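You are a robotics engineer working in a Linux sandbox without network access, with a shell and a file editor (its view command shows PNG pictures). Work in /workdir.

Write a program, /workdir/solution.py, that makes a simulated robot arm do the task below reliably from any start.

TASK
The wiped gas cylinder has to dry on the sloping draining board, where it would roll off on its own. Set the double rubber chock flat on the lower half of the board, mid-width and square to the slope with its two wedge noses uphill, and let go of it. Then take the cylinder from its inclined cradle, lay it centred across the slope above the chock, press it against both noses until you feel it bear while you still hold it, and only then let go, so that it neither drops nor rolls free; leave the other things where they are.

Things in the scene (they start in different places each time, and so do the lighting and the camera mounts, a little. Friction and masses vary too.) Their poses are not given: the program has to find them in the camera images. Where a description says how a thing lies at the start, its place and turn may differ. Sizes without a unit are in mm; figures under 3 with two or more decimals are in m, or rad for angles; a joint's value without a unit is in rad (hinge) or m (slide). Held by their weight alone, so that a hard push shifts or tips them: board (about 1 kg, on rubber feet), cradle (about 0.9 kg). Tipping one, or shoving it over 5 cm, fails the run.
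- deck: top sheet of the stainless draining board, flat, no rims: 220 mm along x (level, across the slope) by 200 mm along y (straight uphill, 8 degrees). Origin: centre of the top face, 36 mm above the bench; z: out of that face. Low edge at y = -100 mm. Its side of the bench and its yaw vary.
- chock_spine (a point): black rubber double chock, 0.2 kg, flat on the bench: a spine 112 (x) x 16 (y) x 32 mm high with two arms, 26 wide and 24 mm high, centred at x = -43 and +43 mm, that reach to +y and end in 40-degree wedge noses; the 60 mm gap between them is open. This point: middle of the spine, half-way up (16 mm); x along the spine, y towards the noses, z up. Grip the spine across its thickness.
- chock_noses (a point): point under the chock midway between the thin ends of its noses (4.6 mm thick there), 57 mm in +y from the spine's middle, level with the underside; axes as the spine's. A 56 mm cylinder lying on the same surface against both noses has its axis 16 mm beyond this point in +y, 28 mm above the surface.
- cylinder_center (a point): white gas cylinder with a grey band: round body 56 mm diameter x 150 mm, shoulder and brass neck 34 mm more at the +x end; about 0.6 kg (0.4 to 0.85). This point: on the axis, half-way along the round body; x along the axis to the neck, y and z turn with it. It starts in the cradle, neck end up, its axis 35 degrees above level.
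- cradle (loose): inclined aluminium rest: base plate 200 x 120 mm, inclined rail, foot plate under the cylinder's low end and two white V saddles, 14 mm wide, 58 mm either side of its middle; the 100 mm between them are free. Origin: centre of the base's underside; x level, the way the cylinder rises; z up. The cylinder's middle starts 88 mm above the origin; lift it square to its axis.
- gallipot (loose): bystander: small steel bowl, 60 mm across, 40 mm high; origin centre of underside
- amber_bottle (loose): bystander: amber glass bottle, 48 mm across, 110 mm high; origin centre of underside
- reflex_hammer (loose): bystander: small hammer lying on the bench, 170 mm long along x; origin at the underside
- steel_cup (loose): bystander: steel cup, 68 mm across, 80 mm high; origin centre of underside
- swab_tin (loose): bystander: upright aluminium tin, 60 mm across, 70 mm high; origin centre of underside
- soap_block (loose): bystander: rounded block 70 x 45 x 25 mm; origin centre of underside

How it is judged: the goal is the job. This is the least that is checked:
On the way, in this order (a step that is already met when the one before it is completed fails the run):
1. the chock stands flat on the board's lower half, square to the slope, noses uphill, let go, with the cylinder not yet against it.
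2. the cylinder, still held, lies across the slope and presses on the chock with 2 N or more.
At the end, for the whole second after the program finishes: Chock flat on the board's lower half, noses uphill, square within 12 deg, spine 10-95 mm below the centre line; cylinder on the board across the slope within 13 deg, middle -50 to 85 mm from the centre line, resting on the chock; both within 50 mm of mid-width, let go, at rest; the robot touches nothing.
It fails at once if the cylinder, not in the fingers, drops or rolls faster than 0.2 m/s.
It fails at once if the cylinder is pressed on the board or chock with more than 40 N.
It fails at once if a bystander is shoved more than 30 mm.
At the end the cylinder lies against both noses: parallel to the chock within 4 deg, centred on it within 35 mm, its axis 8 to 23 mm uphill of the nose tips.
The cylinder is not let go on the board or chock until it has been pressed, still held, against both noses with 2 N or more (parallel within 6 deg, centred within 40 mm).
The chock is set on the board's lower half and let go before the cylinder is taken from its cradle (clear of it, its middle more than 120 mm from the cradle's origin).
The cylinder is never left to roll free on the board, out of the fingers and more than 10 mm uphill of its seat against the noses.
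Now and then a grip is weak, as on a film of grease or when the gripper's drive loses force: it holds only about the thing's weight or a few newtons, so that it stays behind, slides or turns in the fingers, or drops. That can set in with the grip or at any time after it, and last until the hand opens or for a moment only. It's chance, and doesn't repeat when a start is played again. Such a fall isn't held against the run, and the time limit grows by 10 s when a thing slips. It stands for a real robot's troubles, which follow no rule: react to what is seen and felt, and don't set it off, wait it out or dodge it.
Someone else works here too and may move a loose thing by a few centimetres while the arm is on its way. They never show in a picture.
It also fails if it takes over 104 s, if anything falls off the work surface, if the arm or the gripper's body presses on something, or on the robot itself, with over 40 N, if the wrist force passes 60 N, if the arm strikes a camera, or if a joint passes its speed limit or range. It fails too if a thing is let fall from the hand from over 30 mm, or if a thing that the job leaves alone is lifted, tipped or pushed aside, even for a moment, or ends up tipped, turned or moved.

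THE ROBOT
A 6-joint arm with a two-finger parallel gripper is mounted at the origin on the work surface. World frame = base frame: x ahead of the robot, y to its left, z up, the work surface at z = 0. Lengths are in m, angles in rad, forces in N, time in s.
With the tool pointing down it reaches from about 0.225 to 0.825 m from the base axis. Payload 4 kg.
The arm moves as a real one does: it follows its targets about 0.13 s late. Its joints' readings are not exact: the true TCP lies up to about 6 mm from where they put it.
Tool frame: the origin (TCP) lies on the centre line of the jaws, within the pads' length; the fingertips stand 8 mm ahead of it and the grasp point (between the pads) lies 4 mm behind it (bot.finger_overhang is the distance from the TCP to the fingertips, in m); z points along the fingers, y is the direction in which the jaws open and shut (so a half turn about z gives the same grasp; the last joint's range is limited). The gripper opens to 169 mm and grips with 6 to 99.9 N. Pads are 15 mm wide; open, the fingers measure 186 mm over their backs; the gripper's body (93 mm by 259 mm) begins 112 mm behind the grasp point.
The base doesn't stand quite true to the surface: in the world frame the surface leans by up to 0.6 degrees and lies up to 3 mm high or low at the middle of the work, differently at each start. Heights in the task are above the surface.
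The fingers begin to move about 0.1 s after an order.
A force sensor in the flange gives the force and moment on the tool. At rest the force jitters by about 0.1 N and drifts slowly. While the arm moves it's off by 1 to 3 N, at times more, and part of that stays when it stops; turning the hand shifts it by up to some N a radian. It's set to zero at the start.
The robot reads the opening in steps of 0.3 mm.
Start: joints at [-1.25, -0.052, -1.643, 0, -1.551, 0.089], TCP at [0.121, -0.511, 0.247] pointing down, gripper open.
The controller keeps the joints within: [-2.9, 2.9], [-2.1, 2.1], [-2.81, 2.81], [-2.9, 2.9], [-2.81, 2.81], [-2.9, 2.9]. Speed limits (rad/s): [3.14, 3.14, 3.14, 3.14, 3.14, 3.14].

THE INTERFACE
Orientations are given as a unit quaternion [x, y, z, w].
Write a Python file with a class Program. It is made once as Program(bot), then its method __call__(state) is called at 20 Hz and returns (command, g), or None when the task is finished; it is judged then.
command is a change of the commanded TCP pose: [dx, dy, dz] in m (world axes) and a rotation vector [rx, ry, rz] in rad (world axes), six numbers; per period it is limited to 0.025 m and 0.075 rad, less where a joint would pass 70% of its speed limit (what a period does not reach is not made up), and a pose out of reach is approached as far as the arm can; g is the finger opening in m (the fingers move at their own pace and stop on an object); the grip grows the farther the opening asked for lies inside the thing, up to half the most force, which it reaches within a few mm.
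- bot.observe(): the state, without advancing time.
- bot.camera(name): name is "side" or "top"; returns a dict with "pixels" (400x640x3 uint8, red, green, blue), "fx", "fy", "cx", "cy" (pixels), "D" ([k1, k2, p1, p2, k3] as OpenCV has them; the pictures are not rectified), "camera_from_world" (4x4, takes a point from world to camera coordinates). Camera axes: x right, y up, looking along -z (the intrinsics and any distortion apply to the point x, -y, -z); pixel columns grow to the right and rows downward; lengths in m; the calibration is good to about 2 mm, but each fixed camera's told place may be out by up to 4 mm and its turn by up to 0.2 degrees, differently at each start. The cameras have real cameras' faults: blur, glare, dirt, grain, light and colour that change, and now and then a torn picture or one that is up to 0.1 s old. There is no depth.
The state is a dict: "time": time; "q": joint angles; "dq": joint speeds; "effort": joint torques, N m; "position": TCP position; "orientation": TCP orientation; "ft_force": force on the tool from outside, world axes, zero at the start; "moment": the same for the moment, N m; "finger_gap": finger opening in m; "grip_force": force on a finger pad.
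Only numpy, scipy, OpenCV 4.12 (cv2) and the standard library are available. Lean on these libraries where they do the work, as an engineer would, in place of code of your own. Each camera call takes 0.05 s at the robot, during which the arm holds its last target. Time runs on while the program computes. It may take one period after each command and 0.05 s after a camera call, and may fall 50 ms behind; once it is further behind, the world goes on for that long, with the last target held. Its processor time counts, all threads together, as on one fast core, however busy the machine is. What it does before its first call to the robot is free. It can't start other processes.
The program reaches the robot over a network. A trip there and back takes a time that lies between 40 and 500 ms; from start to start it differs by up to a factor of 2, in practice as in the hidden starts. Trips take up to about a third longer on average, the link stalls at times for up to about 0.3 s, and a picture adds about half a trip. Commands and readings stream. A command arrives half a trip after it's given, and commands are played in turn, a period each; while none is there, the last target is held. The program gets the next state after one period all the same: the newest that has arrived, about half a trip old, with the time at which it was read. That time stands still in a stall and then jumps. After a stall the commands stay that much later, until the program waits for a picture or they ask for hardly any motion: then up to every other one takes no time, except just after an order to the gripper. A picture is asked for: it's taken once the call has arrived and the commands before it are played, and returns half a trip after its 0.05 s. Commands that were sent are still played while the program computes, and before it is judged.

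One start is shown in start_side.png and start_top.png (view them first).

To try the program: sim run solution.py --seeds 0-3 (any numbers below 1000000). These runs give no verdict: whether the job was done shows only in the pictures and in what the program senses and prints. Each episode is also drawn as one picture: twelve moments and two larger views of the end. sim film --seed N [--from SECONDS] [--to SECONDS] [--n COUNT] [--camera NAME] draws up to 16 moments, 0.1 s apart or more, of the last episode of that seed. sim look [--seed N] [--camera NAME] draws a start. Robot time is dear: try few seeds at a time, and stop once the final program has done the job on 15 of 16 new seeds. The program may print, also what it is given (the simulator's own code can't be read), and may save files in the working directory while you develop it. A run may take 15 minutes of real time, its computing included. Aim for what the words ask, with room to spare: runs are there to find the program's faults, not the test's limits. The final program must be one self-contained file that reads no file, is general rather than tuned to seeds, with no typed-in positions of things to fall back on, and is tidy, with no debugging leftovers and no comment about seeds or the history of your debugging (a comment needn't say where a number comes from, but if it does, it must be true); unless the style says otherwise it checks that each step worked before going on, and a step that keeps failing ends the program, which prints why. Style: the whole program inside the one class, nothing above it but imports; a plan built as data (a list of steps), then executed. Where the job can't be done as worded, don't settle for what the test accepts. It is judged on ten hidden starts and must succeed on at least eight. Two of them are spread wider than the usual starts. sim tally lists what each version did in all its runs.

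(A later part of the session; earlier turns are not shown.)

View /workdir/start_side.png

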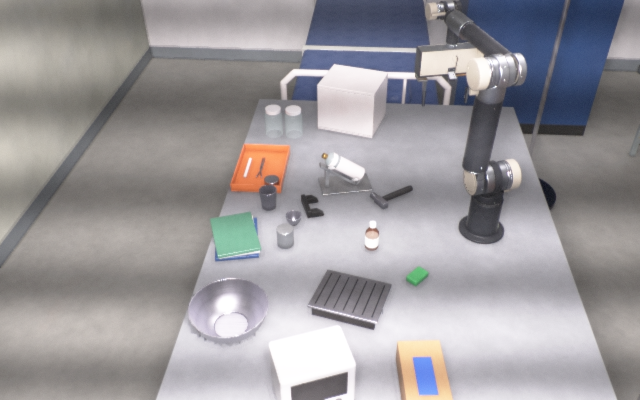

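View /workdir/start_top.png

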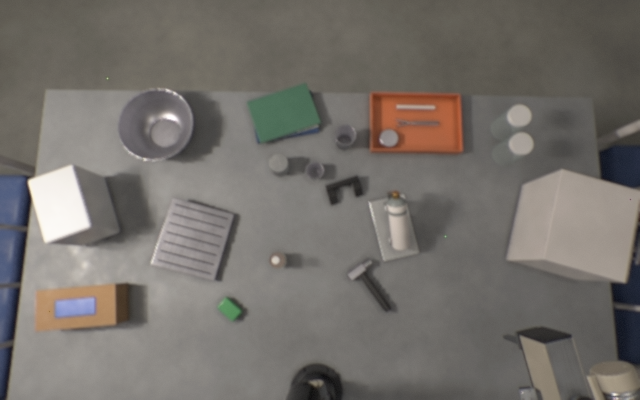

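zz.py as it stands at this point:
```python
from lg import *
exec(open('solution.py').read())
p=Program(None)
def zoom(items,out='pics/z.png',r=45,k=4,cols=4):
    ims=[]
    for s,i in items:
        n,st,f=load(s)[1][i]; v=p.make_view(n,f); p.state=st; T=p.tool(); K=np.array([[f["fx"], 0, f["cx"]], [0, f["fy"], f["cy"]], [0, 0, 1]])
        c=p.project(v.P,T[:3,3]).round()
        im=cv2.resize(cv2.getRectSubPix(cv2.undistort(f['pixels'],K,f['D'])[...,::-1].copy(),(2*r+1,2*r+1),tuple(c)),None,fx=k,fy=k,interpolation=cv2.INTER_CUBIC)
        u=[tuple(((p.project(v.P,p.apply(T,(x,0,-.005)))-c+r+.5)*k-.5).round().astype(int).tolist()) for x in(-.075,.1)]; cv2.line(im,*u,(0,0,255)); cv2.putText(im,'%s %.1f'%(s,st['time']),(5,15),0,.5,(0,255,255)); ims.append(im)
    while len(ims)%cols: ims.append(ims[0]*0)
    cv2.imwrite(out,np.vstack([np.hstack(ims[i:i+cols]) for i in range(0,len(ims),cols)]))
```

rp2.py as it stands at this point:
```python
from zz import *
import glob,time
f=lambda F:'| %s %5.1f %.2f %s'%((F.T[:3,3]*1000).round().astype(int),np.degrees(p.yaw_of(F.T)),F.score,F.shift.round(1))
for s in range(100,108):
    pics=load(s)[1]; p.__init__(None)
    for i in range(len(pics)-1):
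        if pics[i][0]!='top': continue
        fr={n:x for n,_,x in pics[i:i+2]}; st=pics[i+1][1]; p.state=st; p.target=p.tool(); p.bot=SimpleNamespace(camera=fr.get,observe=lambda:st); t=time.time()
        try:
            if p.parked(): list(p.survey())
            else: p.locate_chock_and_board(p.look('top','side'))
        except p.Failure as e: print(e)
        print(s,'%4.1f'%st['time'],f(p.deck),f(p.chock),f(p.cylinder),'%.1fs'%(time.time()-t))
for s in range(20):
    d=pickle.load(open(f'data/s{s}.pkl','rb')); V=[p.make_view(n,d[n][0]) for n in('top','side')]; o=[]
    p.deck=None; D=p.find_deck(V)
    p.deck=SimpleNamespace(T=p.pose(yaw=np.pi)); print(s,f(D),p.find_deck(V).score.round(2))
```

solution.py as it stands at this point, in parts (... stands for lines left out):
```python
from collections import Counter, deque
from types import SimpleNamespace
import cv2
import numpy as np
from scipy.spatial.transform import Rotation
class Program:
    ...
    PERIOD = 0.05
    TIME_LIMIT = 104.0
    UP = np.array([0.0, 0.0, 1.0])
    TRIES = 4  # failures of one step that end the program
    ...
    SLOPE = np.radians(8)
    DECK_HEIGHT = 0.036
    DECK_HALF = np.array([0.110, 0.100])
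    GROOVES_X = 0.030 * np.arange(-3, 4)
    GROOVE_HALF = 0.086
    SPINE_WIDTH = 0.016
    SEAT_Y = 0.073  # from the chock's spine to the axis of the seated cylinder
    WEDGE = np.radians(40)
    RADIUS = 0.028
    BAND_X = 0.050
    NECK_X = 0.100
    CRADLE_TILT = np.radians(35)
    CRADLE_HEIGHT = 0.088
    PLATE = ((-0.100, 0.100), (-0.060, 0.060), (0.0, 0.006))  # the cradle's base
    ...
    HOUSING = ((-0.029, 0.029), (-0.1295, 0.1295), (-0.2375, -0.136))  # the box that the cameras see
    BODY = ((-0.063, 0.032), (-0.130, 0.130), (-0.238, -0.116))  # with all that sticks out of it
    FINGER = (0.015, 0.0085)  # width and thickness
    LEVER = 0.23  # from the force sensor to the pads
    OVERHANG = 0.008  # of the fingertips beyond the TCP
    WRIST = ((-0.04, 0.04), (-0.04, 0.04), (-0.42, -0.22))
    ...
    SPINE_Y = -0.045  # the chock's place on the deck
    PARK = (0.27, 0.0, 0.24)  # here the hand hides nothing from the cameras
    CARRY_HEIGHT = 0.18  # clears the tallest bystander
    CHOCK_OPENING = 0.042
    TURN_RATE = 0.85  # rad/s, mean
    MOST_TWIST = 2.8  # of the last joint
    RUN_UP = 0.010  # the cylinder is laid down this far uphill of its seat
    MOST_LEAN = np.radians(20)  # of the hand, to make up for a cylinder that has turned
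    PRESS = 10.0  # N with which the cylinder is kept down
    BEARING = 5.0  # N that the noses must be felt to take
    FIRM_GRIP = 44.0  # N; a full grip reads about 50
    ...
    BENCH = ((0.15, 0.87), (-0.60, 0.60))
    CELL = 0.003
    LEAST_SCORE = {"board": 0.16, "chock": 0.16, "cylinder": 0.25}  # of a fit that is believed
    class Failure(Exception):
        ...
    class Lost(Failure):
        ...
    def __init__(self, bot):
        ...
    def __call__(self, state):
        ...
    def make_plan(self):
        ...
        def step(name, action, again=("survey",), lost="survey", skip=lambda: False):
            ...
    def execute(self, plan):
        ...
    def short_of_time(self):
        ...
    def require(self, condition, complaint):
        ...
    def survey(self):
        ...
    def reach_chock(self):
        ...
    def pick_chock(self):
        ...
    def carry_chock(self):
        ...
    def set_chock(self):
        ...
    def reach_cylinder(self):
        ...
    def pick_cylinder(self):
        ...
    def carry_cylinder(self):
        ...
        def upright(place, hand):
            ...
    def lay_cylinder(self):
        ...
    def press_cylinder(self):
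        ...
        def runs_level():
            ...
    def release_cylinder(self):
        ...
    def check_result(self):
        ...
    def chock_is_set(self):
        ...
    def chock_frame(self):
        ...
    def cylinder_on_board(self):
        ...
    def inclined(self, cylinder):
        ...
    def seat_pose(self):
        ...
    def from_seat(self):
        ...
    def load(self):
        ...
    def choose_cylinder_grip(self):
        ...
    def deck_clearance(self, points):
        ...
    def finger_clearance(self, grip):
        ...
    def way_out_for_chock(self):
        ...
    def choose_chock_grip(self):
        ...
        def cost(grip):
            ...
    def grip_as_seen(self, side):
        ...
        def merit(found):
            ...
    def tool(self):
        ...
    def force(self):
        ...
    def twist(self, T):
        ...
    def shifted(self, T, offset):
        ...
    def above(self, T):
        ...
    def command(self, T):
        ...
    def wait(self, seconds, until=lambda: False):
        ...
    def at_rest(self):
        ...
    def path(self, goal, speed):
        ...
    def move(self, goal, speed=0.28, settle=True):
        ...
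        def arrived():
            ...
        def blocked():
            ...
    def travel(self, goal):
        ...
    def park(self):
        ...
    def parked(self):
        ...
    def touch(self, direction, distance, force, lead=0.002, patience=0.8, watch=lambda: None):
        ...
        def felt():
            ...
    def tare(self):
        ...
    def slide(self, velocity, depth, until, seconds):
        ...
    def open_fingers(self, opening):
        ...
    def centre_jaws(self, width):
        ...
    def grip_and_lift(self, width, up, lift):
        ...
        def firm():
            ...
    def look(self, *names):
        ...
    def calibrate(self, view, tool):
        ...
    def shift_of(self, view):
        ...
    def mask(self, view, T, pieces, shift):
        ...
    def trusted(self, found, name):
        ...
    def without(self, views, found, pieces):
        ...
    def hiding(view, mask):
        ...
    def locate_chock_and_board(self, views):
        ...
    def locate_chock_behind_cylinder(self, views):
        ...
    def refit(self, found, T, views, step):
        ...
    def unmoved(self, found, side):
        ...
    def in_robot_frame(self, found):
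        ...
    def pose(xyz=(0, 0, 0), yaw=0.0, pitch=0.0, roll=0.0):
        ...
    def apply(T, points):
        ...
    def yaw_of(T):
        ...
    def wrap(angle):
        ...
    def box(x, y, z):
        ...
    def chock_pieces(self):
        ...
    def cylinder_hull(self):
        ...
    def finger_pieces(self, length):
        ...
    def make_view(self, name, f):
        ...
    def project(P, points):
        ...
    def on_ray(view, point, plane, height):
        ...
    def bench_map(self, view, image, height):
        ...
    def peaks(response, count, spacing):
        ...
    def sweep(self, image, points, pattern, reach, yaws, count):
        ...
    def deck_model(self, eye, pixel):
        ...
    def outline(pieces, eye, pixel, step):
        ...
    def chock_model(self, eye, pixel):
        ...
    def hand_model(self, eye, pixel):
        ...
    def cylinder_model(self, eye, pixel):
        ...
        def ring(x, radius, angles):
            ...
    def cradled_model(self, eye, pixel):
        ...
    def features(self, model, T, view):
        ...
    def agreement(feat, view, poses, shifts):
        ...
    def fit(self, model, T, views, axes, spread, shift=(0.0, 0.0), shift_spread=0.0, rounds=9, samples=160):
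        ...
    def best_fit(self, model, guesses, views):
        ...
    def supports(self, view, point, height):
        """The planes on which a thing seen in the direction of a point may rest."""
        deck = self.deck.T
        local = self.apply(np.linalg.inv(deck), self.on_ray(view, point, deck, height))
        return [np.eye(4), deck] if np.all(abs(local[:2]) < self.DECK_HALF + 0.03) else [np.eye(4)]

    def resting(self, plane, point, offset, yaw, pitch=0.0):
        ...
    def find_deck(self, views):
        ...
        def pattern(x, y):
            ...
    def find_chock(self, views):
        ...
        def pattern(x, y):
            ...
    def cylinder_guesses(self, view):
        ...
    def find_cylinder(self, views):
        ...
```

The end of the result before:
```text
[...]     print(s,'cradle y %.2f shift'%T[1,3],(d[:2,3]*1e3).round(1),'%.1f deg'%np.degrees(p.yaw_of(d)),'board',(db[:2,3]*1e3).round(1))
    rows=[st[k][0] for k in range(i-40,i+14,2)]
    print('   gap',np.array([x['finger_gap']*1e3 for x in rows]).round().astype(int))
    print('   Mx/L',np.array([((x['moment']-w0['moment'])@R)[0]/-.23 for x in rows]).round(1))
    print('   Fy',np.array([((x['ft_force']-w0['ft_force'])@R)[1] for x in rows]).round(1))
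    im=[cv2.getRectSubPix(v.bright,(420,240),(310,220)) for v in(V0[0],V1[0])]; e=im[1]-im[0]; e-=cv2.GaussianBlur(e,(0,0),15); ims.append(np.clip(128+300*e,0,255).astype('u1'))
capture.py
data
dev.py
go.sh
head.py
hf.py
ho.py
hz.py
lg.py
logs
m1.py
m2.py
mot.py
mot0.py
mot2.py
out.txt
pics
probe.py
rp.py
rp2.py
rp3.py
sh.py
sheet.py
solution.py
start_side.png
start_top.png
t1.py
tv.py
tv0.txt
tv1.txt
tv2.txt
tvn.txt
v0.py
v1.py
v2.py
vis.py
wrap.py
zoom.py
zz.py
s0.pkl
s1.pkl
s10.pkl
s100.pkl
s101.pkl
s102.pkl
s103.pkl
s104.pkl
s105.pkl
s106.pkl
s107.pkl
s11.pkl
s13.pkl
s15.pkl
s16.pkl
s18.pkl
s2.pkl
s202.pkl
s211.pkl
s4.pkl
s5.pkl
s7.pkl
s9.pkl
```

```bash
cd /workdir && sed -n 1000,1100p solution.py; wc -l solution.py; cat > rp4.py <<'E'
from zz import *
import time
f=lambda F:'| %s %5.1f %.2f %s'%((F.T[:3,3]*1000).round().astype(int),np.degrees(p.yaw_of(F.T)),F.score,F.shift.round(1))
s=202
pics=load(s)[1]; p.__init__(None)
print([(n,round(st['time'],1)) for n,st,_ in pics])
for i in range(len(pics)-1):
    if pics[i][0]!='top': continue
    fr={n:x for n,_,x in pics[i:i+2]}; st=pics[i+1][1]; p.state=st; p.target=p.tool(); p.bot=SimpleNamespace(camera=fr.get,observe=lambda:st); t=time.time()
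    try:
        if p.parked(): list(p.survey())
        else: p.locate_chock_and_board(p.look('top','side'))
    except p.Failure as e: print(e)
    L=np.linalg.inv(p.deck.T)@p.chock.T
    print(s,'%4.1f'%st['time'],f(p.deck),f(p.chock),f(p.cylinder),(L[:3,3]*1e3).round(),np.degrees(p.yaw_of(L)).round(1),p.chock.scores.round(2))
sheet(202)
E
python rp4.py
```

View /workdir/pics/q.png

```text
    def cylinder_guesses(self, view):
        """Try every way of resting around each small yellow spot, taken as the brass neck."""
        image, points = self.bench_map(view, view.yellow, self.CRADLE_HEIGHT)
        spots = cv2.GaussianBlur(cv2.morphologyEx(image, cv2.MORPH_TOPHAT, np.ones((13, 13), np.uint8)), (0, 0), 2)
        neck = np.array([self.NECK_X, 0, 0])
        cradled = (np.eye(4), self.CRADLE_HEIGHT + self.NECK_X * np.sin(self.CRADLE_TILT), -self.CRADLE_TILT)
        yaws = np.radians(np.arange(0, 360, 8))
        guesses = []
        for cell in self.peaks(spots, 12, 9):
            lying = [(plane, self.RADIUS, 0.0) for plane in self.supports(view, points[cell], self.RADIUS)]
            for plane, height, pitch in [cradled] + lying:
                point = self.on_ray(view, points[cell], plane, height)
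                poses = np.array([self.resting(plane, point, neck, yaw, pitch) for yaw in yaws])
                feat = self.features(self.cylinder_model, poses[0], view)
                scores = self.agreement(feat, view, poses, np.zeros((len(yaws), 2)))
                guesses += [(scores[i], poses[i], plane) for i in np.argsort(-scores)[:2]]
        return [guess[1:] for guess in sorted(guesses, key=lambda guess: -guess[0])]

    def find_cylinder(self, views):
        guesses = self.cylinder_guesses(views[0])[:12] + self.cylinder_guesses(views[1])[:6]
        found = self.best_fit(self.cylinder_model, guesses, views)
        if self.inclined(found.T):
            guesses = [(self.pose(found.T[:3, 3], self.yaw_of(found.T) + turn, -self.CRADLE_TILT), found.plane)
                       for turn in (-0.06, -0.03, 0, 0.03, 0.06)]
            found = self.best_fit(self.cradled_model, guesses, views)
        return found
1025 solution.py
[('top', 0.2), ('side', 0.5), ('side', 5.8), ('side', 16.5), ('top', 26.6), ('side', 26.9), ('top', 30.2), ('side', 30.6), ('top', 34.1), ('side', 34.4), ('top', 45.1), ('side', 45.4), ('top', 58.0), ('side', 58.3), ('top', 61.8), ('side', 62.1), ('side', 73.0), ('top', 94.9), ('side', 95.2)]
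202  0.5 | [488 339  36]   5.3 0.41 [0.1 1.7] | [487  52   0] -118.5 0.45 [0.6 1.8] | [ 586 -253   88]   2.1 0.51 [0.5 1.3] [ -28. -288.    4.] -124.0 [0.39 0.52]
202 26.9 | [488 339  36]   5.3 0.41 [0.1 1.7] | [491 290   0]   7.7 0.22 [-3.2 -4.9] | [ 586 -253   88]   2.1 0.51 [0.5 1.3] [ -2. -53. -29.] 2.4 [0.26 0.18]
202 30.6 | [488 339  36]   5.3 0.41 [0.1 1.7] | [491 292   0]   5.7 0.23 [-3.2 -5.1] | [ 586 -253   88]   2.0 0.51 [0.4 1.4] [ -2. -51. -29.] 0.5 [0.27 0.19]
202 34.4 | [488 339  36]   5.3 0.41 [0.1 1.7] | [491 291   0]   4.9 0.22 [-3.4 -4.9] | [ 586 -253   88]   2.0 0.51 [0.4 1.4] [ -2. -52. -29.] -0.3 [0.26 0.18]
202 45.4 | [488 339  36]   5.3 0.41 [0.1 1.7] | [489 286  29]   4.4 0.24 [-3.8  3.2] | [ 586 -253   88]   2.0 0.51 [0.4 1.4] [ -4. -54.  -0.] -0.9 [0.28 0.19]
202 58.3 | [488 339  36]   5.3 0.41 [0.1 1.7] | [489 287  29]   5.3 0.24 [-3.6  3.1] | [ 586 -250   88]   2.3 0.51 [0.4 1.2] [ -4. -53.  -0.] 0.0 [0.28 0.19]
202 62.1 | [488 339  36]   5.3 0.41 [0.1 1.7] | [491 291   0]   6.6 0.23 [-3.  -4.5] | [ 586 -250   88]   2.3 0.51 [0.4 1.2] [ -1. -53. -29.] 1.3 [0.27 0.19]
202 95.2 | [488 339  36]   5.3 0.41 [0.1 1.7] | [490 281  28]   6.9 0.31 [0.3 2.3] | [491 356  67]   5.8 0.63 [0.  1.2] [ -3. -58.  -0.] 1.6 [0.22 0.13]
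```

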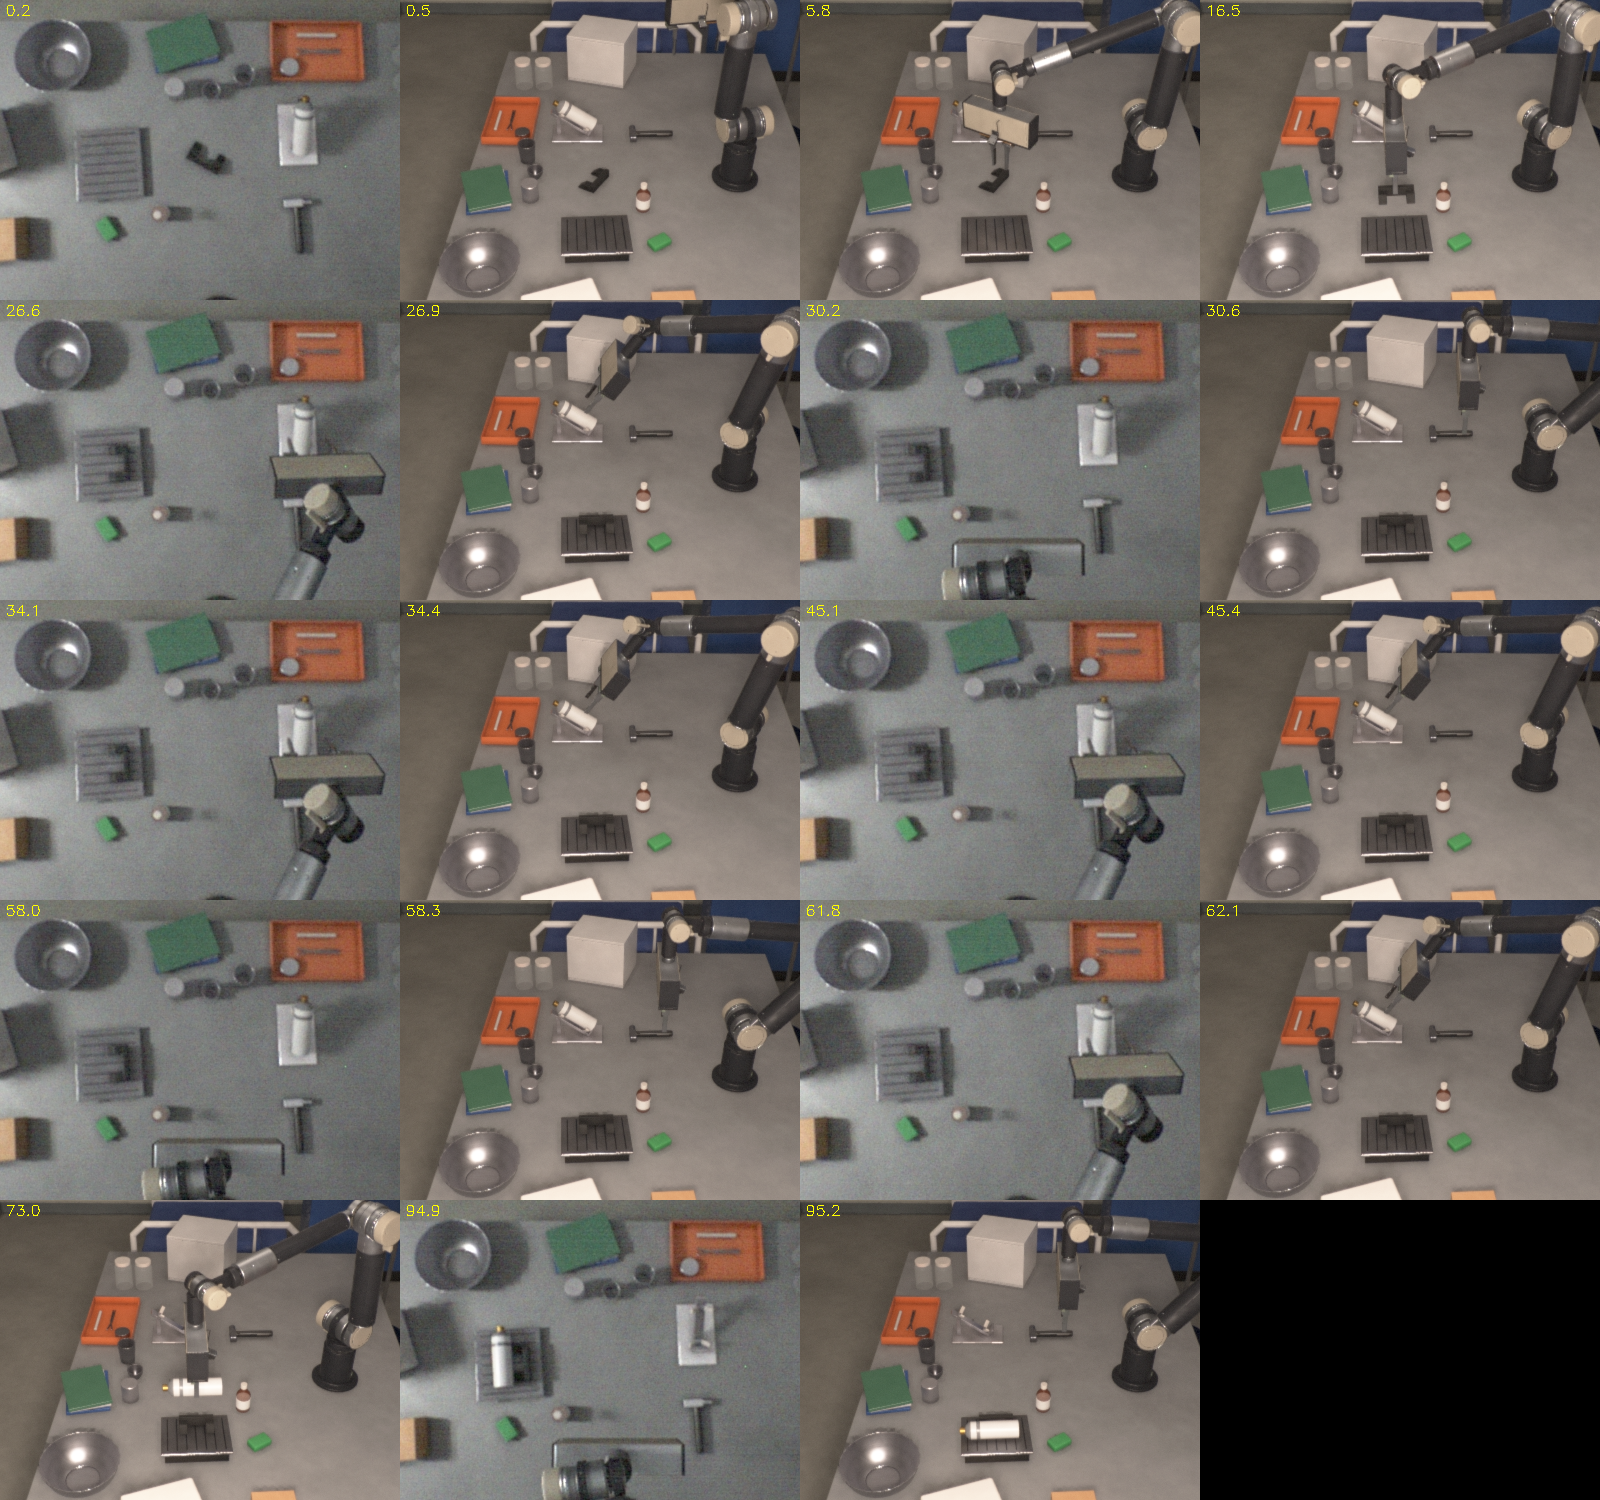

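```bash
cd /workdir && cp solution.py v3.py && python - <<'E'
s=open('solution.py').read()
old="""        return [np.eye(4), deck] if np.all(abs(local[:2]) < self.DECK_HALF + 0.03) else [np.eye(4)]
"""
new="""        beyond = (abs(local[:2]) - self.DECK_HALF).max()
        return [np.eye(4)] * int(beyond > -0.03) + [deck] * int(beyond < 0.03)
"""
assert old in s
open('solution.py','w').write(s.replace(old,new))
E
sed -i 's/^s=202/import sys; s=int(sys.argv[1])/; /^sheet/d' rp4.py; for s in 202 211 105 101; do python rp4.py $s; done
```

```text
[('top', 0.2), ('side', 0.5), ('side', 5.8), ('side', 16.5), ('top', 26.6), ('side', 26.9), ('top', 30.2), ('side', 30.6), ('top', 34.1), ('side', 34.4), ('top', 45.1), ('side', 45.4), ('top', 58.0), ('side', 58.3), ('top', 61.8), ('side', 62.1), ('side', 73.0), ('top', 94.9), ('side', 95.2)]
202  0.5 | [488 339  36]   5.3 0.41 [0.1 1.7] | [487  52   0] -118.5 0.45 [0.6 1.8] | [ 586 -253   88]   2.1 0.51 [0.5 1.3] [ -28. -288.    4.] -124.0 [0.39 0.52]
202 26.9 | [488 339  36]   5.3 0.41 [0.1 1.7] | [488 287  29]   6.2 0.22 [1.3 3.2] | [ 586 -253   88]   2.1 0.51 [0.5 1.3] [ -4. -52.  -0.] 1.0 [0.28 0.16]
202 30.6 | [488 339  36]   5.3 0.41 [0.1 1.7] | [489 286  29]   6.5 0.23 [1.5 3.2] | [ 586 -253   88]   2.1 0.51 [0.4 1.3] [ -4. -53.  -0.] 1.2 [0.28 0.17]
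202 34.4 | [488 339  36]   5.3 0.41 [0.1 1.7] | [489 286  29]   5.3 0.23 [-3.6  3.2] | [ 586 -253   88]   2.1 0.51 [0.4 1.3] [ -3. -53.  -0.] 0.0 [0.28 0.19]
202 45.4 | [488 339  36]   5.3 0.41 [0.1 1.7] | [489 286  29]   5.1 0.23 [-3.6  3.3] | [ 586 -253   88]   2.1 0.51 [0.4 1.3] [ -4. -54.  -0.] -0.1 [0.28 0.19]
202 58.3 | [488 339  36]   5.3 0.41 [0.1 1.7] | [489 287  29]   6.5 0.22 [1.4 3.2] | [ 586 -250   88]   2.3 0.51 [0.5 1.2] [ -4. -53.  -0.] 1.2 [0.28 0.16]
202 62.1 | [488 339  36]   5.3 0.41 [0.1 1.7] | [489 287  29]   5.4 0.24 [-3.6  3.2] | [ 586 -250   88]   2.3 0.51 [0.5 1.2] [ -4. -53.  -0.] 0.1 [0.28 0.19]
202 95.2 | [488 339  36]   5.3 0.41 [0.1 1.7] | [490 282  28]   6.7 0.31 [0.4 2.2] | [491 356  67]   5.7 0.63 [0.  1.2] [ -3. -58.  -0.] 1.4 [0.22 0.13]
[('top', 0.2), ('side', 0.6), ('side', 6.0), ('top', 9.1), ('side', 9.4), ('side', 13.2), ('side', 23.8), ('side', 36.7), ('top', 49.4), ('side', 49.7), ('side', 61.7), ('top', 82.8), ('side', 83.1)]
211  0.6 | [541 359  36]   3.8 0.37 [ 0.2 -0.6] | [552   1   0] 161.8 0.38 [0.1 1. ] | [ 507 -363   88] -13.2 0.44 [0.6 0.4] [ -13. -360.   14.] 158.2 [0.29 0.48]
211  9.4 | [541 359  36]   3.8 0.37 [ 0.2 -0.6] | [572  10   0] 161.8 0.38 [0.  0.9] | [ 507 -363   88] -13.3 0.44 [0.7 0.3] [   8. -352.   13.] 158.1 [0.28 0.48]
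211 49.7 | [541 359  36]   3.8 0.37 [ 0.2 -0.6] | [536 303  28]   3.3 0.22 [0.4 1.2] | [ 507 -363   88] -13.3 0.44 [0.7 0.3] [ -9. -57.   0.] -0.5 [0.2  0.24]
211 83.1 | [541 359  36]   3.8 0.37 [ 0.2 -0.6] | [ 287 -194    0] -134.7 0.18 [ 2.8 -2. ] | [535 370  66]   5.4 0.50 [ 0.3 -0.3] [-290. -535.   39.] -138.9 [0.14 0.2 ]
[('top', 0.3), ('side', 0.6), ('side', 5.7), ('top', 8.7), ('side', 9.0), ('side', 13.1), ('side', 23.0), ('top', 33.5), ('side', 33.9), ('side', 45.5), ('top', 67.6), ('side', 68.0)]
105  0.6 | [499 261  36]   0.1 0.39 [ 3.5 -2. ] | [ 517 -103    0]  21.6 0.41 [ 2.5 -1.4] | [ 579 -279   88]  17.0 0.44 [ 2.5 -1.8] [  17. -366.   15.] 21.3 [0.37 0.44]
105  9.0 | [499 261  36]   0.1 0.39 [ 3.5 -2. ] | [540 -84   0]  22.0 0.41 [ 2.6 -1.4] | [ 578 -280   88]  17.0 0.44 [ 2.4 -1.8] [  40. -347.   12.] 21.7 [0.38 0.44]
105 33.9 | [499 261  36]   0.1 0.39 [ 3.5 -2. ] | [498 213  29]   0.2 0.30 [ 2.3 -1.8] | [ 578 -280   88]  17.0 0.44 [ 2.4 -1.8] [ -1. -49.   0.] 0.1 [0.38 0.23]
105 68.0 | [499 261  36]   0.1 0.39 [ 3.5 -2. ] | [498 208  29]   0.1 0.25 [ 1.6 -1.4] | [503 280  67]  -0.1 0.49 [ 3.6 -2.8] [ -1. -54.   0.] -0.0 [0.18 0.07]
[('top', 0.3), ('side', 0.8), ('side', 5.5), ('side', 15.9), ('top', 26.3), ('side', 26.7), ('side', 36.0), ('top', 59.2), ('side', 59.6)]
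101  0.8 | [ 568 -228   36]   2.6 0.38 [-0.5 -1.7] | [449 -87   0] -20.6 0.39 [-0.2  0.1] | [531 175  88] -30.2 0.44 [-0.2 -0.5] [-112.  140.  -56.] -23.0 [0.36 0.42]
101 26.7 | [ 568 -228   36]   2.6 0.38 [-0.5 -1.7] | [ 568 -276   29]   0.7 0.30 [-1.7 -0.6] | [531 175  88] -30.2 0.44 [-0.2 -0.5] [ -2. -48.   0.] -1.9 [0.31 0.29]
101 59.6 | [ 568 -228   36]   2.6 0.38 [-0.5 -1.7] | [ 569 -280   29]   2.4 0.31 [-0.2  0.2] | [ 566 -212   66]   2.2 0.59 [-0.3 -1.3] [ -1. -52.   0.] -0.2 [0.2 0. ]
```

```bash
cd /workdir && sim run solution.py --seeds 300-307 2>&1 | tee val1.txt; sim tally solution.py | tail -20
```

```text
seed 300: ran (77.61 s, 2.55 s of it while the program computed)
  peaks (forces smoothed over 0.04 s; joint_speed as a share of its limit): {'wrist_N': 18.63, 'joint_speed': 0.37}; upsets: ['chock was moved 15 mm at 3.8 s']
  printed:
    5.9 s: 'reach chock' failed: the chock has been moved
    The noses bore 18 N.
    Chock on the board: x -4 mm, y -48 mm, 0.4 deg. Cylinder from its seat: x 0 mm, y -2 mm, -0.3 deg.
    76.1 s: done.
seed 301: ran (68.65 s, 2.68 s of it while the program computed)
  peaks (forces smoothed over 0.04 s; joint_speed as a share of its limit): {'wrist_N': 16.03, 'joint_speed': 0.56}; upsets: ['chock was moved 23 mm at 3.8 s']
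  printed:
    5.9 s: 'reach chock' failed: the chock has been moved
    The noses bore 14 N.
    Chock on the board: x -2 mm, y -48 mm, -0.7 deg. Cylinder from its seat: x 1 mm, y -2 mm, 1.0 deg.
    67.2 s: done.
seed 302: ran (66.03 s, 2.51 s of it while the program computed)
  peaks (forces smoothed over 0.04 s; joint_speed as a share of its limit): {'wrist_N': 21.62, 'joint_speed': 0.68}; upsets: ['chock was moved 35 mm at 3.7 s']
  printed:
    5.9 s: 'reach chock' failed: the chock has been moved
    The noses bore 20 N.
    Chock on the board: x -3 mm, y -54 mm, -0.7 deg. Cylinder from its seat: x 3 mm, y -2 mm, 0.3 deg.
    64.5 s: done.
seed 303: ran (63.43 s, 1.78 s of it while the program computed)
  peaks (forces smoothed over 0.04 s; joint_speed as a share of its limit): {'wrist_N': 15.22, 'joint_speed': 0.38}
  printed:
    The noses bore 18 N.
    Chock on the board: x -3 mm, y -45 mm, -0.7 deg. Cylinder from its seat: x -4 mm, y -2 mm, 0.9 deg.
    62.0 s: done.
seed 304: ran (60.58 s, 1.72 s of it while the program computed)
  peaks (forces smoothed over 0.04 s; joint_speed as a share of its limit): {'wrist_N': 18.96, 'joint_speed': 0.49}
  printed:
    The noses bore 14 N.
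    Chock on the board: x -4 mm, y -56 mm, 0.7 deg. Cylinder from its seat: x 12 mm, y 4 mm, 0.4 deg.
    59.1 s: done.
seed 305: ran (73.94 s, 2.48 s of it while the program computed)
  peaks (forces smoothed over 0.04 s; joint_speed as a share of its limit): {'wrist_N': 21.19, 'joint_speed': 0.6}; upsets: ['chock was moved 32 mm at 3.7 s']
  printed:
    7.7 s: 'reach chock' failed: the chock has been moved
    The noses bore 18 N.
    Chock on the board: x -5 mm, y -45 mm, -0.5 deg. Cylinder from its seat: x -3 mm, y -2 mm, 0.3 deg.
    72.4 s: done.
seed 306: ran (70.29 s, 2.56 s of it while the program computed)
  peaks (forces smoothed over 0.04 s; joint_speed as a share of its limit): {'wrist_N': 23.12, 'joint_speed': 0.57}; upsets: ['chock was moved 31 mm at 3.2 s']
  printed:
    5.5 s: 'reach chock' failed: the chock has been moved
    The noses bore 19 N.
    Chock on the board: x -3 mm, y -41 mm, -1.0 deg. Cylinder from its seat: x -2 mm, y -2 mm, 0.6 deg.
    68.8 s: done.
seed 307: ran (76.57 s, 1.84 s of it while the program computed)
  peaks (forces smoothed over 0.04 s; joint_speed as a share of its limit): {'wrist_N': 17.92, 'joint_speed': 0.45}
  printed:
    38.0 s: 'pick up cylinder' failed: no firm grip (37 N at 55 mm)
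    The noses bore 14 N.
    Chock on the board: x -2 mm, y -55 mm, 1.0 deg. Cylinder from its seat: x 7 mm, y 2 mm, -0.9 deg.
    75.0 s: done.
seed 300 drawn, picture: /workdir/pics/film_83_300.png
seed 301 drawn, picture: /workdir/pics/film_83_301.png
seed 302 drawn, picture: /workdir/pics/film_83_302.png
seed 303 drawn, picture: /workdir/pics/film_83_303.png
seed 304 drawn, picture: /workdir/pics/film_83_304.png
seed 305 drawn, picture: /workdir/pics/film_83_305.png
seed 306 drawn, picture: /workdir/pics/film_83_306.png
seed 307 drawn, picture: /workdir/pics/film_83_307.png
8 run
versions 1-4: 25 runs
version 5, dev.py: 2 runs, on seeds 0,2; peak wrist force 16 N, highest fall 0 mm, largest shift of a thing to be left alone 9 mm
version 6, dev.py: 2 runs, on seeds 0,16; peak wrist force 15 N, highest fall 0 mm, largest shift of a thing to be left alone 4 mm
version 7, dev.py: 3 runs, on seeds 9,16,18; peak wrist force 60 N, highest fall 0 mm, largest shift of a thing to be left alone 2 mm
version 8, dev.py: 3 runs, on seeds 4,9,18; peak wrist force 17 N, highest fall 0 mm, largest shift of a thing to be left alone 2 mm
version 9, probe.py: 3 runs, on seeds 4-5,7; peak wrist force 12 N, highest fall 0 mm, largest shift of a thing to be left alone 0 mm
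version 10, dev.py: 4 runs, on seeds 4-5,7,10; peak wrist force 22 N, highest fall 0 mm, largest shift of a thing to be left alone 6 mm
version 11, dev.py: 4 runs, on seeds 7,11,13,15; peak wrist force 21 N, highest fall 0 mm, largest shift of a thing to be left alone 2 mm
version 12, dev.py: 8 runs, on seeds 100-107; peak wrist force 21 N, highest fall 0 mm, largest shift of a thing to be left alone 7 mm
version 13, dev.py: 2 runs, on seeds 104,106; peak wrist force 17 N, highest fall 0 mm, largest shift of a thing to be left alone 2 mm
version 14, solution.py: 16 runs, on seeds 200-215; peak wrist force 21 N, highest fall 0 mm, largest shift of a thing to be left alone 12 mm
version 15, dev.py: 3 runs, on seeds 105,202,211; peak wrist force 20 N, highest fall 0 mm, largest shift of a thing to be left alone 6 mm
version 16, solution.py as it stands: 8 runs, on seeds 300-307; peak wrist force 23 N, highest fall 0 mm, largest shift of a thing to be left alone 7 mm
```

```bash
cd /workdir && sim run solution.py --seeds 308-315 2>&1 | tee val2.txt; sim tally solution.py | tail -2
```

View /workdir/pics/film_83_307.png

```text
seed 308: ran (70.78 s, 2.46 s of it while the program computed)
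  peaks (forces smoothed over 0.04 s; joint_speed as a share of its limit): {'wrist_N': 22.45, 'joint_speed': 0.66}; upsets: ['chock was moved 21 mm at 3.9 s']
  printed:
    6.3 s: 'reach chock' failed: the chock has been moved
    The noses bore 15 N.
    Chock on the board: x -2 mm, y -48 mm, 0.5 deg. Cylinder from its seat: x -3 mm, y -2 mm, -0.9 deg.
    69.3 s: done.
seed 309: ran (72.43 s, 1.82 s of it while the program computed)
  peaks (forces smoothed over 0.04 s; joint_speed as a share of its limit): {'wrist_N': 17.95, 'joint_speed': 0.34}
  printed:
    52.8 s: 'press on noses' failed: the noses were not felt to bear
    The noses bore 14 N.
    Chock on the board: x -2 mm, y -71 mm, -0.7 deg. Cylinder from its seat: x 2 mm, y 6 mm, 1.0 deg.
    70.9 s: done.
seed 310: ran (64.11 s, 1.82 s of it while the program computed)
  peaks (forces smoothed over 0.04 s; joint_speed as a share of its limit): {'wrist_N': 13.89, 'joint_speed': 0.34}
  printed:
    The noses bore 20 N.
    Chock on the board: x -1 mm, y -51 mm, 2.0 deg. Cylinder from its seat: x 8 mm, y 2 mm, -1.2 deg.
    62.6 s: done.
seed 311: ran (61.78 s, 1.79 s of it while the program computed)
  peaks (forces smoothed over 0.04 s; joint_speed as a share of its limit): {'wrist_N': 19.03, 'joint_speed': 0.56}
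  printed:
    The noses bore 18 N.
    Chock on the board: x -1 mm, y -55 mm, 2.1 deg. Cylinder from its seat: x 3 mm, y 2 mm, -1.2 deg.
    60.3 s: done.
seed 312: ran (70.88 s, 2.52 s of it while the program computed)
  peaks (forces smoothed over 0.04 s; joint_speed as a share of its limit): {'wrist_N': 17.91, 'joint_speed': 0.44}; upsets: ['chock was moved 31 mm at 4.3 s']
  printed:
    6.4 s: 'reach chock' failed: the chock has been moved
    The noses bore 13 N.
    Chock on the board: x -8 mm, y -58 mm, 1.7 deg. Cylinder from its seat: x 4 mm, y 4 mm, -1.2 deg.
    69.4 s: done.
seed 313: ran (69.94 s, 2.42 s of it while the program computed)
  peaks (forces smoothed over 0.04 s; joint_speed as a share of its limit): {'wrist_N': 16.07, 'joint_speed': 0.55}; upsets: ['chock was moved 16 mm at 4.1 s']
  printed:
    6.8 s: 'reach chock' failed: the chock has been moved
    The noses bore 19 N.
    Chock on the board: x -3 mm, y -54 mm, 1.0 deg. Cylinder from its seat: x -2 mm, y 2 mm, 0.2 deg.
    68.5 s: done.
seed 314: ran (71.53 s, 2.45 s of it while the program computed)
  peaks (forces smoothed over 0.04 s; joint_speed as a share of its limit): {'wrist_N': 15.5, 'joint_speed': 0.53}; upsets: ['chock was moved 18 mm at 3.8 s']
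  printed:
    5.9 s: 'reach chock' failed: the chock has been moved
    The noses bore 17 N.
    Chock on the board: x -3 mm, y -46 mm, -0.8 deg. Cylinder from its seat: x -3 mm, y -2 mm, 1.0 deg.
    70.0 s: done.
seed 315: ran (64.49 s, 1.82 s of it while the program computed)
  peaks (forces smoothed over 0.04 s; joint_speed as a share of its limit): {'wrist_N': 15.45, 'joint_speed': 0.42}
  printed:
    The noses bore 15 N.
    Chock on the board: x 0 mm, y -58 mm, 1.8 deg. Cylinder from its seat: x 2 mm, y 5 mm, -1.1 deg.
    63.0 s: done.
seed 308 drawn, picture: /workdir/pics/film_91_308.png
seed 309 drawn, picture: /workdir/pics/film_91_309.png
seed 310 drawn, picture: /workdir/pics/film_91_310.png
seed 311 drawn, picture: /workdir/pics/film_91_311.png
seed 312 drawn, picture: /workdir/pics/film_91_312.png
seed 313 drawn, picture: /workdir/pics/film_91_313.png
seed 314 drawn, picture: /workdir/pics/film_91_314.png
seed 315 drawn, picture: /workdir/pics/film_91_315.png
8 run
version 15, dev.py: 3 runs, on seeds 105,202,211; peak wrist force 20 N, highest fall 0 mm, largest shift of a thing to be left alone 6 mm
version 16, solution.py as it stands: 16 runs, on seeds 300-315; peak wrist force 23 N, highest fall 0 mm, largest shift of a thing to be left alone 8 mm
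```

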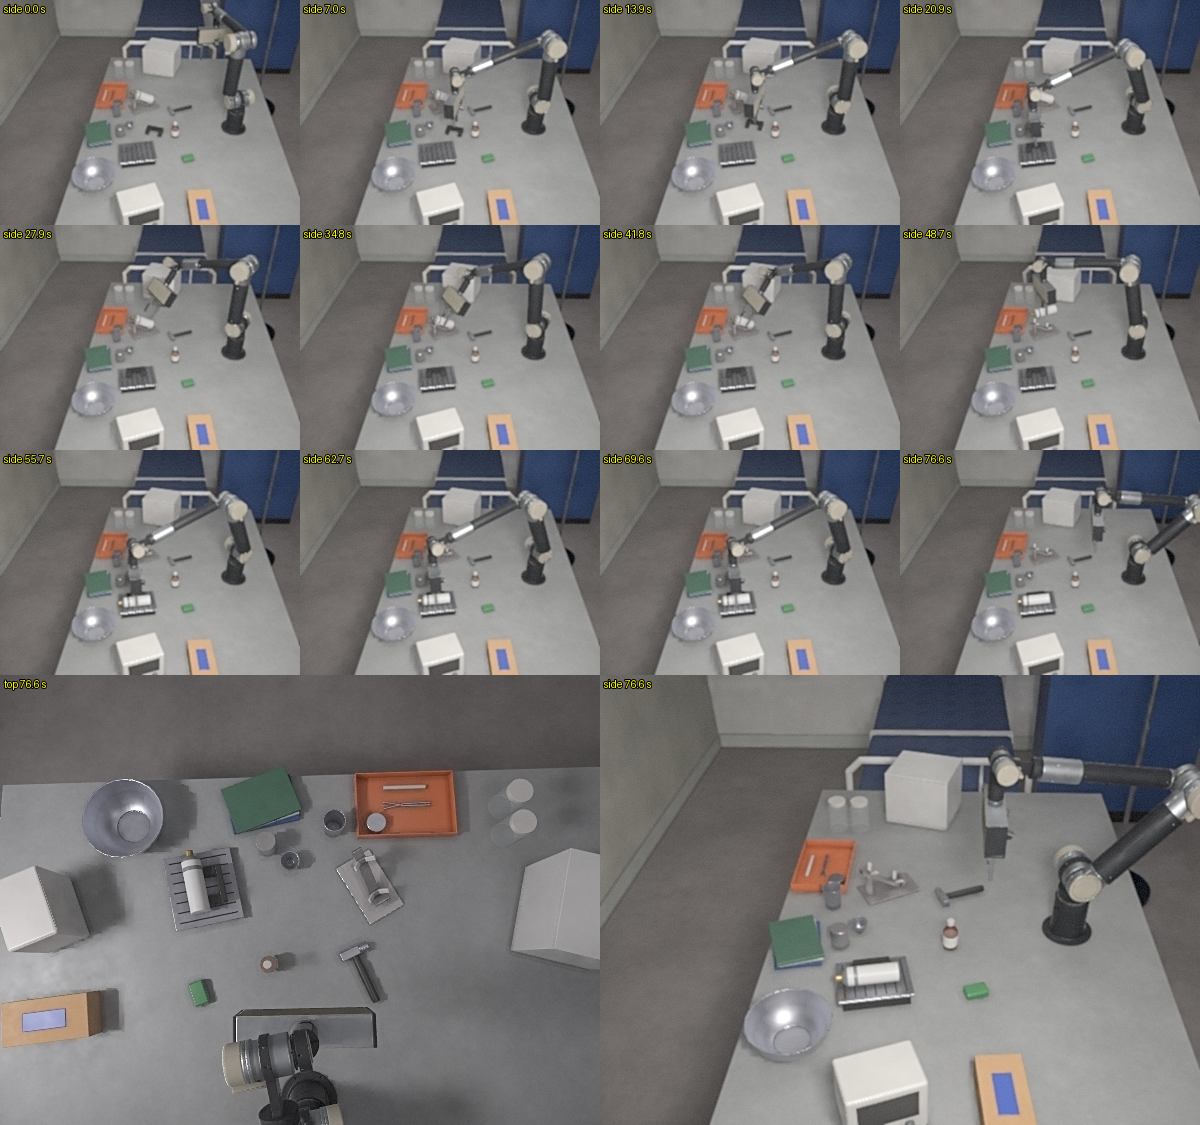

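```bash
cd /workdir && python - <<'E'
import cv2,glob,numpy as np
ims=[]
for s in range(300,316):
    f=glob.glob(f'pics/film_*_{s}.png')[-1]; im=cv2.imread(f)[675:,:600][90:330,130:470]
    im=cv2.resize(im,None,fx=1.35,fy=1.35,interpolation=cv2.INTER_CUBIC); cv2.putText(im,str(s),(5,18),0,.6,(0,255,255),2); ims.append(im)
cv2.imwrite('pics/ends.png',np.vstack([np.hstack(ims[i:i+4]) for i in range(0,16,4)]))
E
grep -n -i -E "seed|debug|DBG|open\(|pickle" solution.py; awk 'length>120' solution.py | wc -l; python -m pyflakes solution.py 2>&1 | head; python - <<'E'
import re
s=open('/workdir/solution.py').read()
for n in re.findall(r'def (\w+)',s)+re.findall(r'^    ([A-Z_]+) =',s,re.M):
    if len(re.findall(r'\b'+n+r'\b',s))<2: print('unused',n)
E
```

View /workdir/pics/ends.png

```text
0
unused __init__
unused __call__
```

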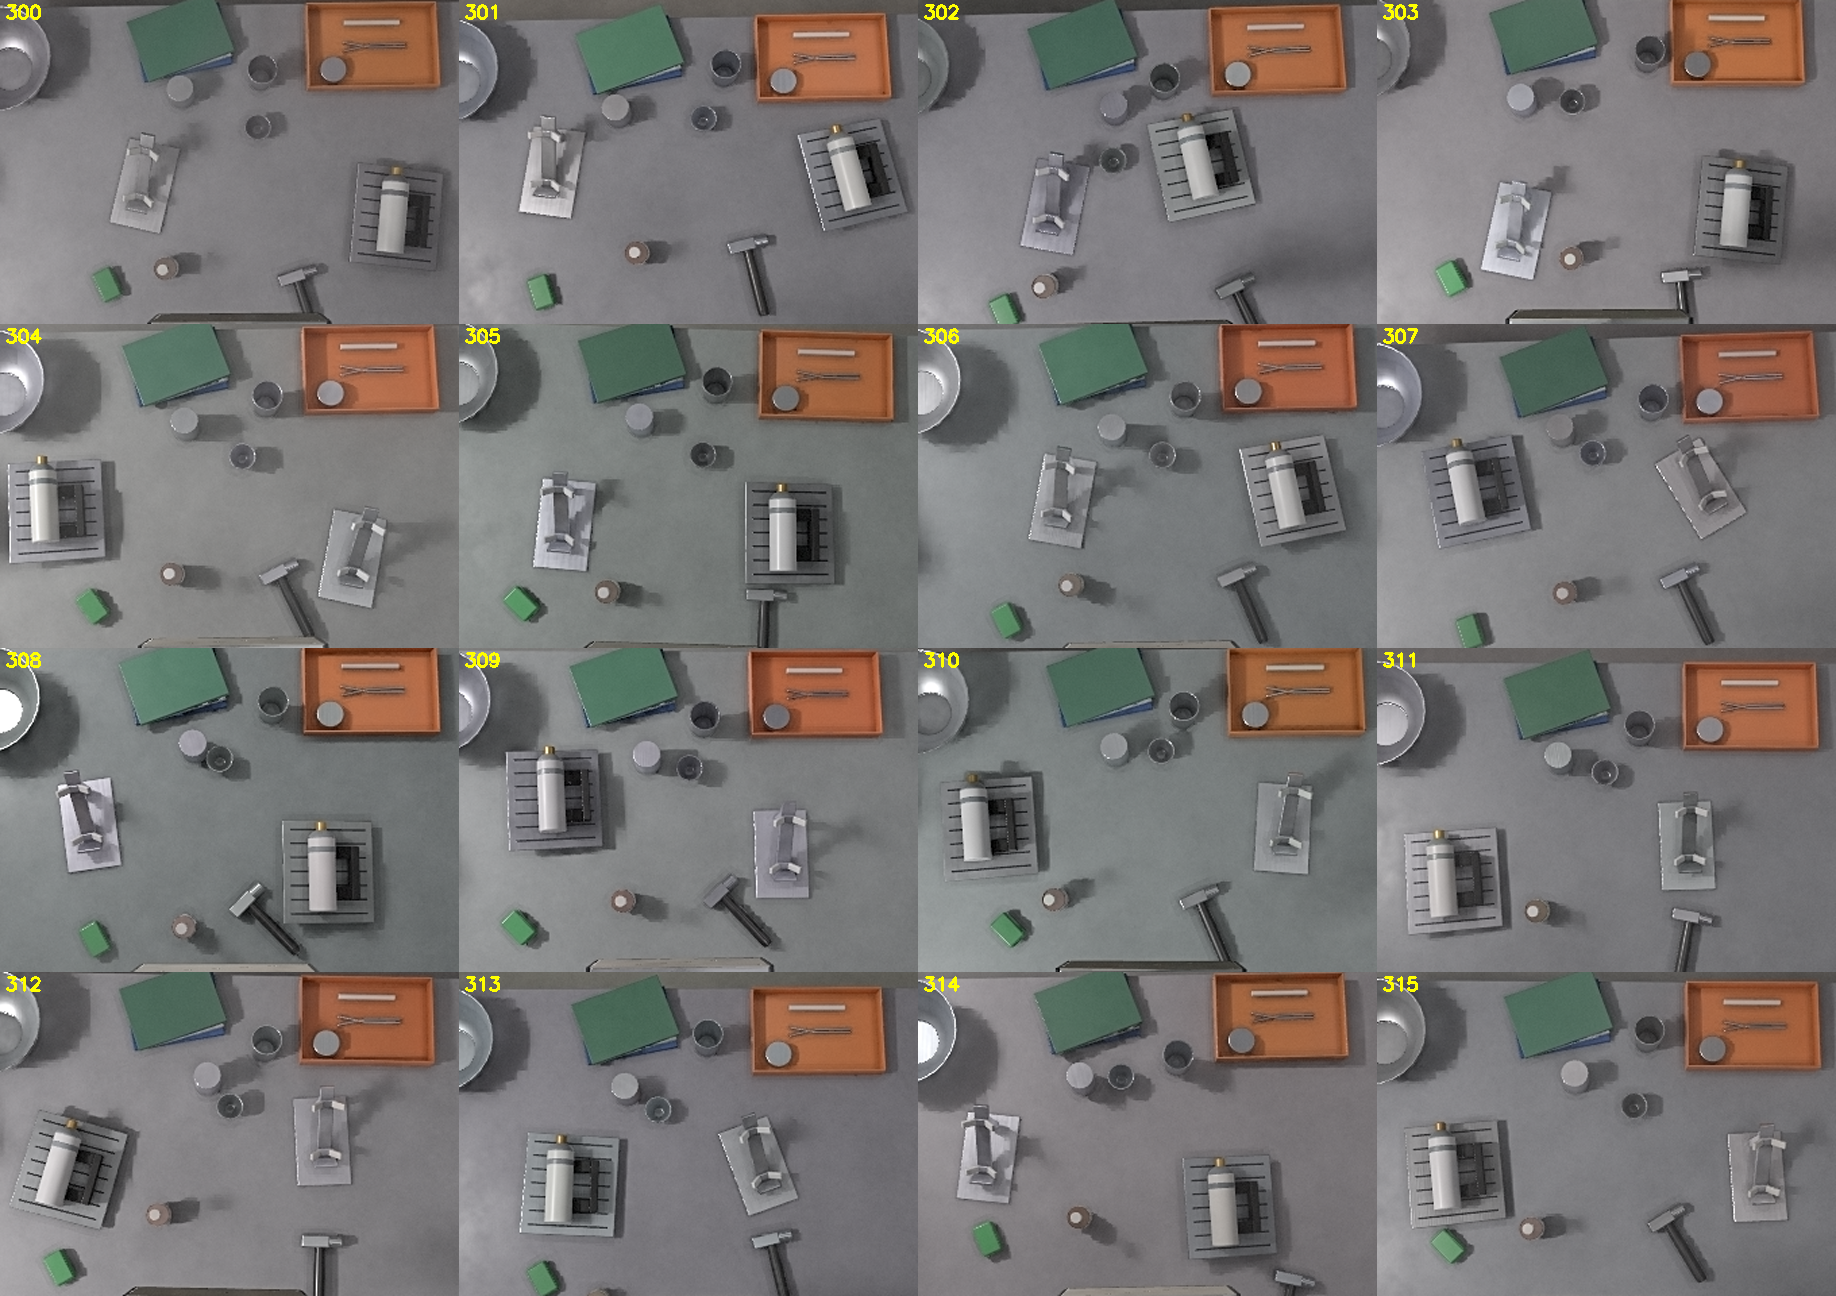

